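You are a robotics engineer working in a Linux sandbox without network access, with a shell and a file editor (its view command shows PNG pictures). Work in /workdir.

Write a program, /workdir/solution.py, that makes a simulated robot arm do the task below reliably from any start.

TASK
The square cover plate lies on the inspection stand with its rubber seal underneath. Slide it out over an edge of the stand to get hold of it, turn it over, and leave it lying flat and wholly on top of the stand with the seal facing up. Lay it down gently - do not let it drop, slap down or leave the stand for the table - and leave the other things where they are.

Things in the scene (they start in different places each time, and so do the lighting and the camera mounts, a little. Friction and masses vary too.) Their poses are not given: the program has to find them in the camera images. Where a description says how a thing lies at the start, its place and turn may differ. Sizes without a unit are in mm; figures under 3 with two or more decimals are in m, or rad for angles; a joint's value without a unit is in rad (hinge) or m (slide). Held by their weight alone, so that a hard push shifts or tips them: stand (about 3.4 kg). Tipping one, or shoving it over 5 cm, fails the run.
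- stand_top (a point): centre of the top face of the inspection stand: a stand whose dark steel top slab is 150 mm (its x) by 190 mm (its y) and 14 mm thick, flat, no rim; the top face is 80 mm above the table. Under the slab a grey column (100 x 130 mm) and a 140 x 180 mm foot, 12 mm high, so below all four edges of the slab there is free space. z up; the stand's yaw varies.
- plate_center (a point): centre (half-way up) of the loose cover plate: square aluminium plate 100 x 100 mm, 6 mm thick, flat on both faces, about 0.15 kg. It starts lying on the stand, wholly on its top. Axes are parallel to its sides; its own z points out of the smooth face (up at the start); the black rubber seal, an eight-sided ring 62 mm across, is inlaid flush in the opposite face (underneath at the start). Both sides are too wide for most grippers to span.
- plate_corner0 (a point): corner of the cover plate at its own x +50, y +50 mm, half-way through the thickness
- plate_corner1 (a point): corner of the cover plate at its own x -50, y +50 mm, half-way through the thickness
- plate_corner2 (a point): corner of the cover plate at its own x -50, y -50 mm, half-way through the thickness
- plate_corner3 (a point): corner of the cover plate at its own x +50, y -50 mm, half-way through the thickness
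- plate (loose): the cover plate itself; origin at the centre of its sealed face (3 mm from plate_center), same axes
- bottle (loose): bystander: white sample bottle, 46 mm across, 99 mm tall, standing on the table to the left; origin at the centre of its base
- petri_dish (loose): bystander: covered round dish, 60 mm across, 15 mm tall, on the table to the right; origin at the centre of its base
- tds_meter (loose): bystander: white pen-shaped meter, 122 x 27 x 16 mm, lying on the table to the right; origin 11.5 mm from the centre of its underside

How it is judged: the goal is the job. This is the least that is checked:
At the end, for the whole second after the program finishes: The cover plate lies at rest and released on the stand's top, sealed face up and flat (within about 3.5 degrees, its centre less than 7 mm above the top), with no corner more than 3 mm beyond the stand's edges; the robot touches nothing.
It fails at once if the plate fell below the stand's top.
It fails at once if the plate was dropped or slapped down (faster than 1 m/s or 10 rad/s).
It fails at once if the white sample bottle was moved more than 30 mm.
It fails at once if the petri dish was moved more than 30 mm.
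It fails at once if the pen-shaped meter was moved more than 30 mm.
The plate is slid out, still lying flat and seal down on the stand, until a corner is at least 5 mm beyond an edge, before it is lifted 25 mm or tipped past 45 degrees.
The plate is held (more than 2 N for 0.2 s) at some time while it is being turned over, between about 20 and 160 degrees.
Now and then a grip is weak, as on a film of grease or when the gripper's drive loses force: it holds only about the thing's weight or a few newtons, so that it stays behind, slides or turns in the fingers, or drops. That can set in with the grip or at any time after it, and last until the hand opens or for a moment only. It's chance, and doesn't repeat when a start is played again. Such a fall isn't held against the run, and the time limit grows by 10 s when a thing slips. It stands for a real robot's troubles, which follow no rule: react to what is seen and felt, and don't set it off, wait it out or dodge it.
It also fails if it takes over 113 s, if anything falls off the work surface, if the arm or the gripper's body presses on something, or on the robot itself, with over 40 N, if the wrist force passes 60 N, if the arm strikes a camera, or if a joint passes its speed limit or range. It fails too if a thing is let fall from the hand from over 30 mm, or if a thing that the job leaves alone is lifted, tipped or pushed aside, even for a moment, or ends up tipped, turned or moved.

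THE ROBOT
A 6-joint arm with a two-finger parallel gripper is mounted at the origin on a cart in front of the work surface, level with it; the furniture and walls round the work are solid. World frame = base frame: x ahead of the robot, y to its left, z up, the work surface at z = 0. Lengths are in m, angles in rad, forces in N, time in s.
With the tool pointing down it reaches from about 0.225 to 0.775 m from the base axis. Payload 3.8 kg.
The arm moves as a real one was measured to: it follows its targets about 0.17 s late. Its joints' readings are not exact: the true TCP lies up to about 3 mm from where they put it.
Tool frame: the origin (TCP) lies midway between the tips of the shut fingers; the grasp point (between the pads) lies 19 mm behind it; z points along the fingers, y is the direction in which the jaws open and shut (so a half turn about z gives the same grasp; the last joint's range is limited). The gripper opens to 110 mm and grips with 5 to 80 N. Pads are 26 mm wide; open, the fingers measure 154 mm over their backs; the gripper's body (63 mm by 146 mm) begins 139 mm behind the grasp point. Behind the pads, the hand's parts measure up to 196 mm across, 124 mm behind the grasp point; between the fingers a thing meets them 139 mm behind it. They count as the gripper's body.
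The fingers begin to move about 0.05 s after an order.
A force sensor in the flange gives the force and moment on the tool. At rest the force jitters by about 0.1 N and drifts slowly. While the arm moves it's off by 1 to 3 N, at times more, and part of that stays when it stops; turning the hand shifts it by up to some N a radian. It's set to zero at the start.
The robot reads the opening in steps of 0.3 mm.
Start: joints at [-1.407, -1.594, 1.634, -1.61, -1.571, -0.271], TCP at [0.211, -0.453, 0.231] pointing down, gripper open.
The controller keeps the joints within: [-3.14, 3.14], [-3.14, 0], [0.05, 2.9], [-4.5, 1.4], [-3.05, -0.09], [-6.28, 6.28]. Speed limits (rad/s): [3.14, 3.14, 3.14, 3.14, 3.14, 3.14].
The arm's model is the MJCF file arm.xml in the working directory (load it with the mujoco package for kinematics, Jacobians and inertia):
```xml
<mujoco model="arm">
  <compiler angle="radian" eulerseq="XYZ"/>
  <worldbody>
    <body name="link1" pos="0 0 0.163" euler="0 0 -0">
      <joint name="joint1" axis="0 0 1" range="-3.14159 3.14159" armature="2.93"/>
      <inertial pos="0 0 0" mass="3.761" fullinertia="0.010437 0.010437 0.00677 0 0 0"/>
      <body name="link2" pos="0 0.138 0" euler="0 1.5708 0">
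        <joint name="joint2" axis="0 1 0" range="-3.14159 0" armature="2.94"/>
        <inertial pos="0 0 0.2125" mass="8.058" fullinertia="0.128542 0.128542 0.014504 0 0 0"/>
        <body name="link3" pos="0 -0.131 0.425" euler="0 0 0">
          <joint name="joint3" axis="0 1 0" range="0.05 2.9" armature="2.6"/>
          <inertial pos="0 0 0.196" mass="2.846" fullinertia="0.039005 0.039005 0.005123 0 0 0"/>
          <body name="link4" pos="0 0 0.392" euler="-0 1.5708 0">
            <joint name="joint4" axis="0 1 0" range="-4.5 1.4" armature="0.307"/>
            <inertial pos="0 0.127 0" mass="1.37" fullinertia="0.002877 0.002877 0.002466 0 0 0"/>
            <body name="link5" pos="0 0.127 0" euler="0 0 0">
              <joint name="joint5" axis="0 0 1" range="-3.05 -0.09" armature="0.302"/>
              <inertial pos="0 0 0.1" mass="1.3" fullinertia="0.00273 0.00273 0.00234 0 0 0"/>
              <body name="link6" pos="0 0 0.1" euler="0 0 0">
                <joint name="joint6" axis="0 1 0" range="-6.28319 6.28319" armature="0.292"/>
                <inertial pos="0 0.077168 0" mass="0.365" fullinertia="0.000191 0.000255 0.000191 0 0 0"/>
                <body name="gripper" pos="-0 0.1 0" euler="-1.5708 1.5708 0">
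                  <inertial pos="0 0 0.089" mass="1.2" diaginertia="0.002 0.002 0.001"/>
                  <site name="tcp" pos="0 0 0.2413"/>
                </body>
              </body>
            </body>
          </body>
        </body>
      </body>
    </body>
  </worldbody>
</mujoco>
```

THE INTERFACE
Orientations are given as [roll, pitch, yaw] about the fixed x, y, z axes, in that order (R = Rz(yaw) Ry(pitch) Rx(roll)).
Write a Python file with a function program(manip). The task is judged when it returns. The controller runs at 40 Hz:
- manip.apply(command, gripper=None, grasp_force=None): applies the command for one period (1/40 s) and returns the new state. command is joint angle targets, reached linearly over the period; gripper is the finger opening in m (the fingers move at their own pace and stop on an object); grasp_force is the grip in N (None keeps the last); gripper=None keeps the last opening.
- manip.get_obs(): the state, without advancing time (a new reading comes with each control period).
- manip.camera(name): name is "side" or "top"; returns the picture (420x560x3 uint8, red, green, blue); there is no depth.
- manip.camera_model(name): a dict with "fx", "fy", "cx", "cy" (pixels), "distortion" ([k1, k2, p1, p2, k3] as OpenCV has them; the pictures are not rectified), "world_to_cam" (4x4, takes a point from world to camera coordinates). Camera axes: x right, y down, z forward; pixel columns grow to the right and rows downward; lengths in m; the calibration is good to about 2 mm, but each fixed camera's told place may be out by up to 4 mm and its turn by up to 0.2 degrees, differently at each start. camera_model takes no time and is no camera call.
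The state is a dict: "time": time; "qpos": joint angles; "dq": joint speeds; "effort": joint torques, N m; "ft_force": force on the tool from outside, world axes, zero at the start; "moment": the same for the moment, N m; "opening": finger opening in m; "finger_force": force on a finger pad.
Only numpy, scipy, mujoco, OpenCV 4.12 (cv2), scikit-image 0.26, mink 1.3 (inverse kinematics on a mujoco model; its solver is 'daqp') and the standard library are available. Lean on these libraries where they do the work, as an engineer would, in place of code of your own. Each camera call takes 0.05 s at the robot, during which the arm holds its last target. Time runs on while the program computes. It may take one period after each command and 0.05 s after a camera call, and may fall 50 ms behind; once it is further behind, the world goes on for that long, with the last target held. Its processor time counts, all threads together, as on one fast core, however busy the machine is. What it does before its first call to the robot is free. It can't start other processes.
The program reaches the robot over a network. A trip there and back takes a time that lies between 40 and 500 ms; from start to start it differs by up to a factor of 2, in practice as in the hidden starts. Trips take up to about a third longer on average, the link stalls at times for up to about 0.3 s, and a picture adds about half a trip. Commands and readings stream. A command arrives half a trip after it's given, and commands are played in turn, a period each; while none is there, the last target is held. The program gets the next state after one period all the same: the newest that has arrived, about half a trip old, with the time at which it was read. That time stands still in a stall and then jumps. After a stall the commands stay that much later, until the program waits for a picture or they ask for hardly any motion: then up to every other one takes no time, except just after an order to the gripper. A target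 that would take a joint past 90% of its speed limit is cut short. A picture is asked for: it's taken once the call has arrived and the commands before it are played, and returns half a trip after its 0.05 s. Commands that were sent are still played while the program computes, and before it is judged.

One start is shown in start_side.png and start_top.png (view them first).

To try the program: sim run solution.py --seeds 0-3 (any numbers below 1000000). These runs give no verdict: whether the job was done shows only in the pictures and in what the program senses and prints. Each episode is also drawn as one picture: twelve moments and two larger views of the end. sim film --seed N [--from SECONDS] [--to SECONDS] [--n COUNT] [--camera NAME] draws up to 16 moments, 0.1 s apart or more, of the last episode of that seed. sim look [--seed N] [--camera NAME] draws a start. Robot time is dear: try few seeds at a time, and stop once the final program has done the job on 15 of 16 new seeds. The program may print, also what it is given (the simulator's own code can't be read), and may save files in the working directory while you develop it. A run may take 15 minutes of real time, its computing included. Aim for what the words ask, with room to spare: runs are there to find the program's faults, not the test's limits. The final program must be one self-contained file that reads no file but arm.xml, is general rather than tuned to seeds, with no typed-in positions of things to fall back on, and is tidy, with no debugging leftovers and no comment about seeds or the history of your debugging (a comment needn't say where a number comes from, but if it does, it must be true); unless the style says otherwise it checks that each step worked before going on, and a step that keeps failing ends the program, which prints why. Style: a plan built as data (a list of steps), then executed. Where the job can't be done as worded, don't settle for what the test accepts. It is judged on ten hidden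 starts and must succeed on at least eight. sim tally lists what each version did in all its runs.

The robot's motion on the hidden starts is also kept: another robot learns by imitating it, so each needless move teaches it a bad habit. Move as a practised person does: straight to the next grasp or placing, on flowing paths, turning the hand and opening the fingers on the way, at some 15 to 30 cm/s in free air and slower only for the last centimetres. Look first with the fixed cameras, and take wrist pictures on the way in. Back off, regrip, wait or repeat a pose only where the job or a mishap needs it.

View /workdir/start_side.png

View /workdir/start_top.png

```bash
cd /workdir; ls -la; cat arm.xml; sim --help; nproc; python -V
```

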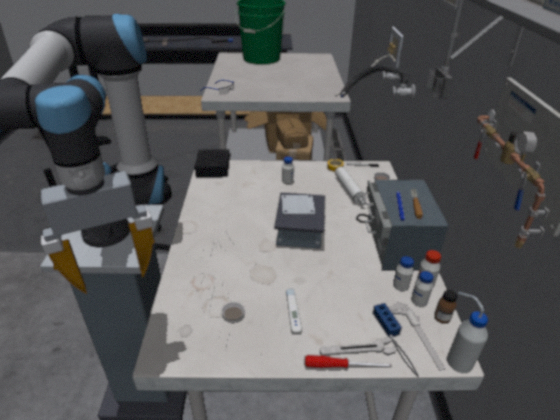

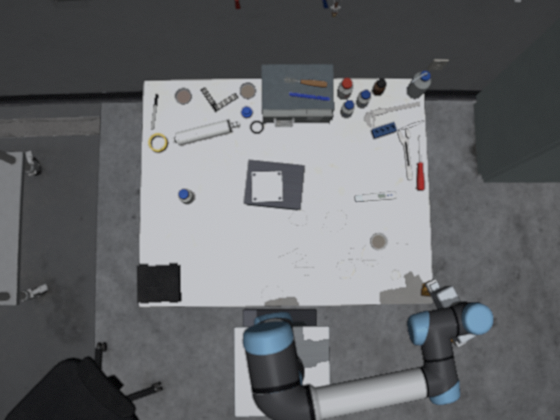

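```text
total 632
drwxr-xr-x  3 agent agent   4096 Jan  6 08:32 .
drwxr-xr-x 23 root  root    4096 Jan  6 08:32 ..
-rw-r--r--  1 agent agent   1907 Jan  1  1970 arm.xml
drwxr-xr-x  2 agent agent   4096 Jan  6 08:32 pics
-rw-r--r--  1 agent agent 359191 Jan  1  1970 start_side.png
-rw-r--r--  1 agent agent 269653 Jan  1  1970 start_top.png
<mujoco model="arm">
  <compiler angle="radian" eulerseq="XYZ"/>
  <worldbody>
    <body name="link1" pos="0 0 0.163" euler="0 0 -0">
      <joint name="joint1" axis="0 0 1" range="-3.14159 3.14159" armature="2.93"/>
      <inertial pos="0 0 0" mass="3.761" fullinertia="0.010437 0.010437 0.00677 0 0 0"/>
      <body name="link2" pos="0 0.138 0" euler="0 1.5708 0">
        <joint name="joint2" axis="0 1 0" range="-3.14159 0" armature="2.94"/>
        <inertial pos="0 0 0.2125" mass="8.058" fullinertia="0.128542 0.128542 0.014504 0 0 0"/>
        <body name="link3" pos="0 -0.131 0.425" euler="0 0 0">
          <joint name="joint3" axis="0 1 0" range="0.05 2.9" armature="2.6"/>
          <inertial pos="0 0 0.196" mass="2.846" fullinertia="0.039005 0.039005 0.005123 0 0 0"/>
          <body name="link4" pos="0 0 0.392" euler="-0 1.5708 0">
            <joint name="joint4" axis="0 1 0" range="-4.5 1.4" armature="0.307"/>
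            <inertial pos="0 0.127 0" mass="1.37" fullinertia="0.002877 0.002877 0.002466 0 0 0"/>
            <body name="link5" pos="0 0.127 0" euler="0 0 0">
              <joint name="joint5" axis="0 0 1" range="-3.05 -0.09" armature="0.302"/>
              <inertial pos="0 0 0.1" mass="1.3" fullinertia="0.00273 0.00273 0.00234 0 0 0"/>
              <body name="link6" pos="0 0 0.1" euler="0 0 0">
                <joint name="joint6" axis="0 1 0" range="-6.28319 6.28319" armature="0.292"/>
                <inertial pos="0 0.077168 0" mass="0.365" fullinertia="0.000191 0.000255 0.000191 0 0 0"/>
                <body name="gripper" pos="-0 0.1 0" euler="-1.5708 1.5708 0">
                  <inertial pos="0 0 0.089" mass="1.2" diaginertia="0.002 0.002 0.001"/>
                  <site name="tcp" pos="0 0 0.2413"/>
                </body>
              </body>
            </body>
          </body>
        </body>
      </body>
    </body>
  </worldbody>
</mujoco>usage: sim [-h] {run,look,film,tally} ...

positional arguments:
  {run,look,film,tally}

options:
  -h, --help            show this help message and exit
4
Python 3.13.15
```

```bash
cd /workdir; ls pics; for c in run look film tally; do sim $c --help; done; sim tally
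cat > probe.py <<'E'
import numpy as np, cv2, pickle, time
def program(manip):
    o=manip.get_obs(); print(o)
    d={}
    for n in ("top","side"):
        d[n]=manip.camera(n); d[n+"_m"]=manip.camera_model(n); print(d[n+"_m"], manip.get_obs()["time"])
    import os
    k=0
    while os.path.exists(f"data/s{k}.pkl"): k+=1
    pickle.dump(d,open(f"data/s{k}.pkl","wb"))
E
mkdir -p data; sim run probe.py --seeds 0-1; ls data pics
```

```text
usage: sim run [-h] [--seeds SEEDS] [--film] program

positional arguments:
  program

options:
  -h, --help     show this help message and exit
  --seeds SEEDS
  --film
usage: sim look [-h] [--seed SEED] [--camera CAMERA]

options:
  -h, --help       show this help message and exit
  --seed SEED
  --camera CAMERA
usage: sim film [-h] [--seed SEED] [--from START] [--to STOP] [--n N]
                [--camera CAMERA]

options:
  -h, --help       show this help message and exit
  --seed SEED
  --from START
  --to STOP
  --n N
  --camera CAMERA
usage: sim tally [-h] [program]

positional arguments:
  program

options:
  -h, --help  show this help message and exit
no runs yet
seed 0: ran (2.1 s)
  peaks (forces smoothed over 0.04 s; joint_speed as a share of its limit): {'wrist_N': 0.02, 'joint_speed': 0.0}
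  printed:
    {'time': 0.0, 'qpos': array([-1.407312, -1.594308,  1.633812, -1.610292, -1.5708  , -0.27132 ]), 'dq': array([ 1.74164537e-03, -8.97376200e-04, -3.34266321e-03, -1.37940117e-03,
           -2.68781536e-03, -7.39964502e-05]), 'effort': array([ 3.00368806e-03, -2.33565452e+01, -2.45601516e+01, -2.80926660e+00,
            7.30417966e-03,  1.49833468e-03]), 'ft_force': array([0., 0., 0.]), 'moment': array([-3.50165655e-05, -4.92694264e-04,  2.98035884e-04]), 'finger_force': 0.0, 'opening': 0.110446}
    {'fx': 558.7406517011914, 'fy': 558.7406517011914, 'cx': 279.7900517692205, 'cy': 211.4729248516786, 'distortion': array([-0.1468338,  0.       ,  0.       ,  0.       ,  0.       ]), 'world_to_cam': array([[ 4.07068453e-03, -9.99990289e-01,  1.68851714e-03,
             2.13626172e-02],
           [-9.92313511e-01, -4.24826620e-03, -1.23676383e-01,
             5.41357370e-01],
           [ 1.23682355e-01, -1.17209083e-03, -9.92321168e-01,
             1.82492881e+00],
           [ 0.00000000e+00,  0.00000000e+00,  0.00000000e+00,
             1.00000000e+00]])} 0.2667
    {'fx': 429.2804336518593, 'fy': 429.2804336518593, 'cx': 275.1433983863959, 'cy': 212.81465803154822, 'distortion': array([-0.04995576,  0.        ,  0.        ,  0.        ,  0.        ]), 'world_to_cam': array([[ 9.99843445e-01, -6.28199828e-04, -1.76830609e-02,
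            -5.16339867e-01],
           [-1.47585156e-02, -5.80893196e-01, -8.13845981e-01,
             7.18251187e-02],
           [-9.76071187e-03,  8.13979545e-01, -5.80811526e-01,
             1.35940551e+00],
           [ 0.00000000e+00,  0.00000000e+00,  0.00000000e+00,
             1.00000000e+00]])} 0.6583
seed 1: ran (2.04 s)
  peaks (forces smoothed over 0.04 s; joint_speed as a share of its limit): {'wrist_N': 0.02, 'joint_speed': 0.0}
  printed:
    {'time': 0.0, 'qpos': array([-1.4073  , -1.594296,  1.6338  , -1.610304, -1.5708  , -0.271296]), 'dq': array([-0.00058173,  0.00074044, -0.00284713, -0.00012092,  0.0037774 ,
            0.00285757]), 'effort': array([ 3.86184896e-03, -2.33617345e+01, -2.45581930e+01, -2.80867890e+00,
            1.16771766e-02,  3.60059416e-03]), 'ft_force': array([0., 0., 0.]), 'moment': array([0.00571061, 0.00380685, 0.00215182]), 'finger_force': 0.0, 'opening': 0.110446}
    {'fx': 558.7406517011914, 'fy': 558.7406517011914, 'cx': 279.7900517692205, 'cy': 211.4729248516786, 'distortion': array([-0.1468338,  0.       ,  0.       ,  0.       ,  0.       ]), 'world_to_cam': array([[-0.01929147, -0.99980918,  0.00307231,  0.01464325],
           [-0.99421088,  0.0188584 , -0.10577849,  0.50988908],
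           [ 0.10570037, -0.00509515, -0.99438497,  1.83132943],
           [ 0.        ,  0.        ,  0.        ,  1.        ]])} 0.25
    {'fx': 429.2804336518593, 'fy': 429.2804336518593, 'cx': 275.1433983863959, 'cy': 212.81465803154822, 'distortion': array([-0.04995576,  0.        ,  0.        ,  0.        ,  0.        ]), 'world_to_cam': array([[ 0.99972853,  0.02166307, -0.00857758, -0.51761165],
           [ 0.00628686, -0.60530057, -0.79597217,  0.04098201],
           [-0.02243522,  0.79570216, -0.60527244,  1.37733684],
           [ 0.        ,  0.        ,  0.        ,  1.        ]])} 0.6
2 run
data:
s0.pkl
s1.pkl

pics:
```

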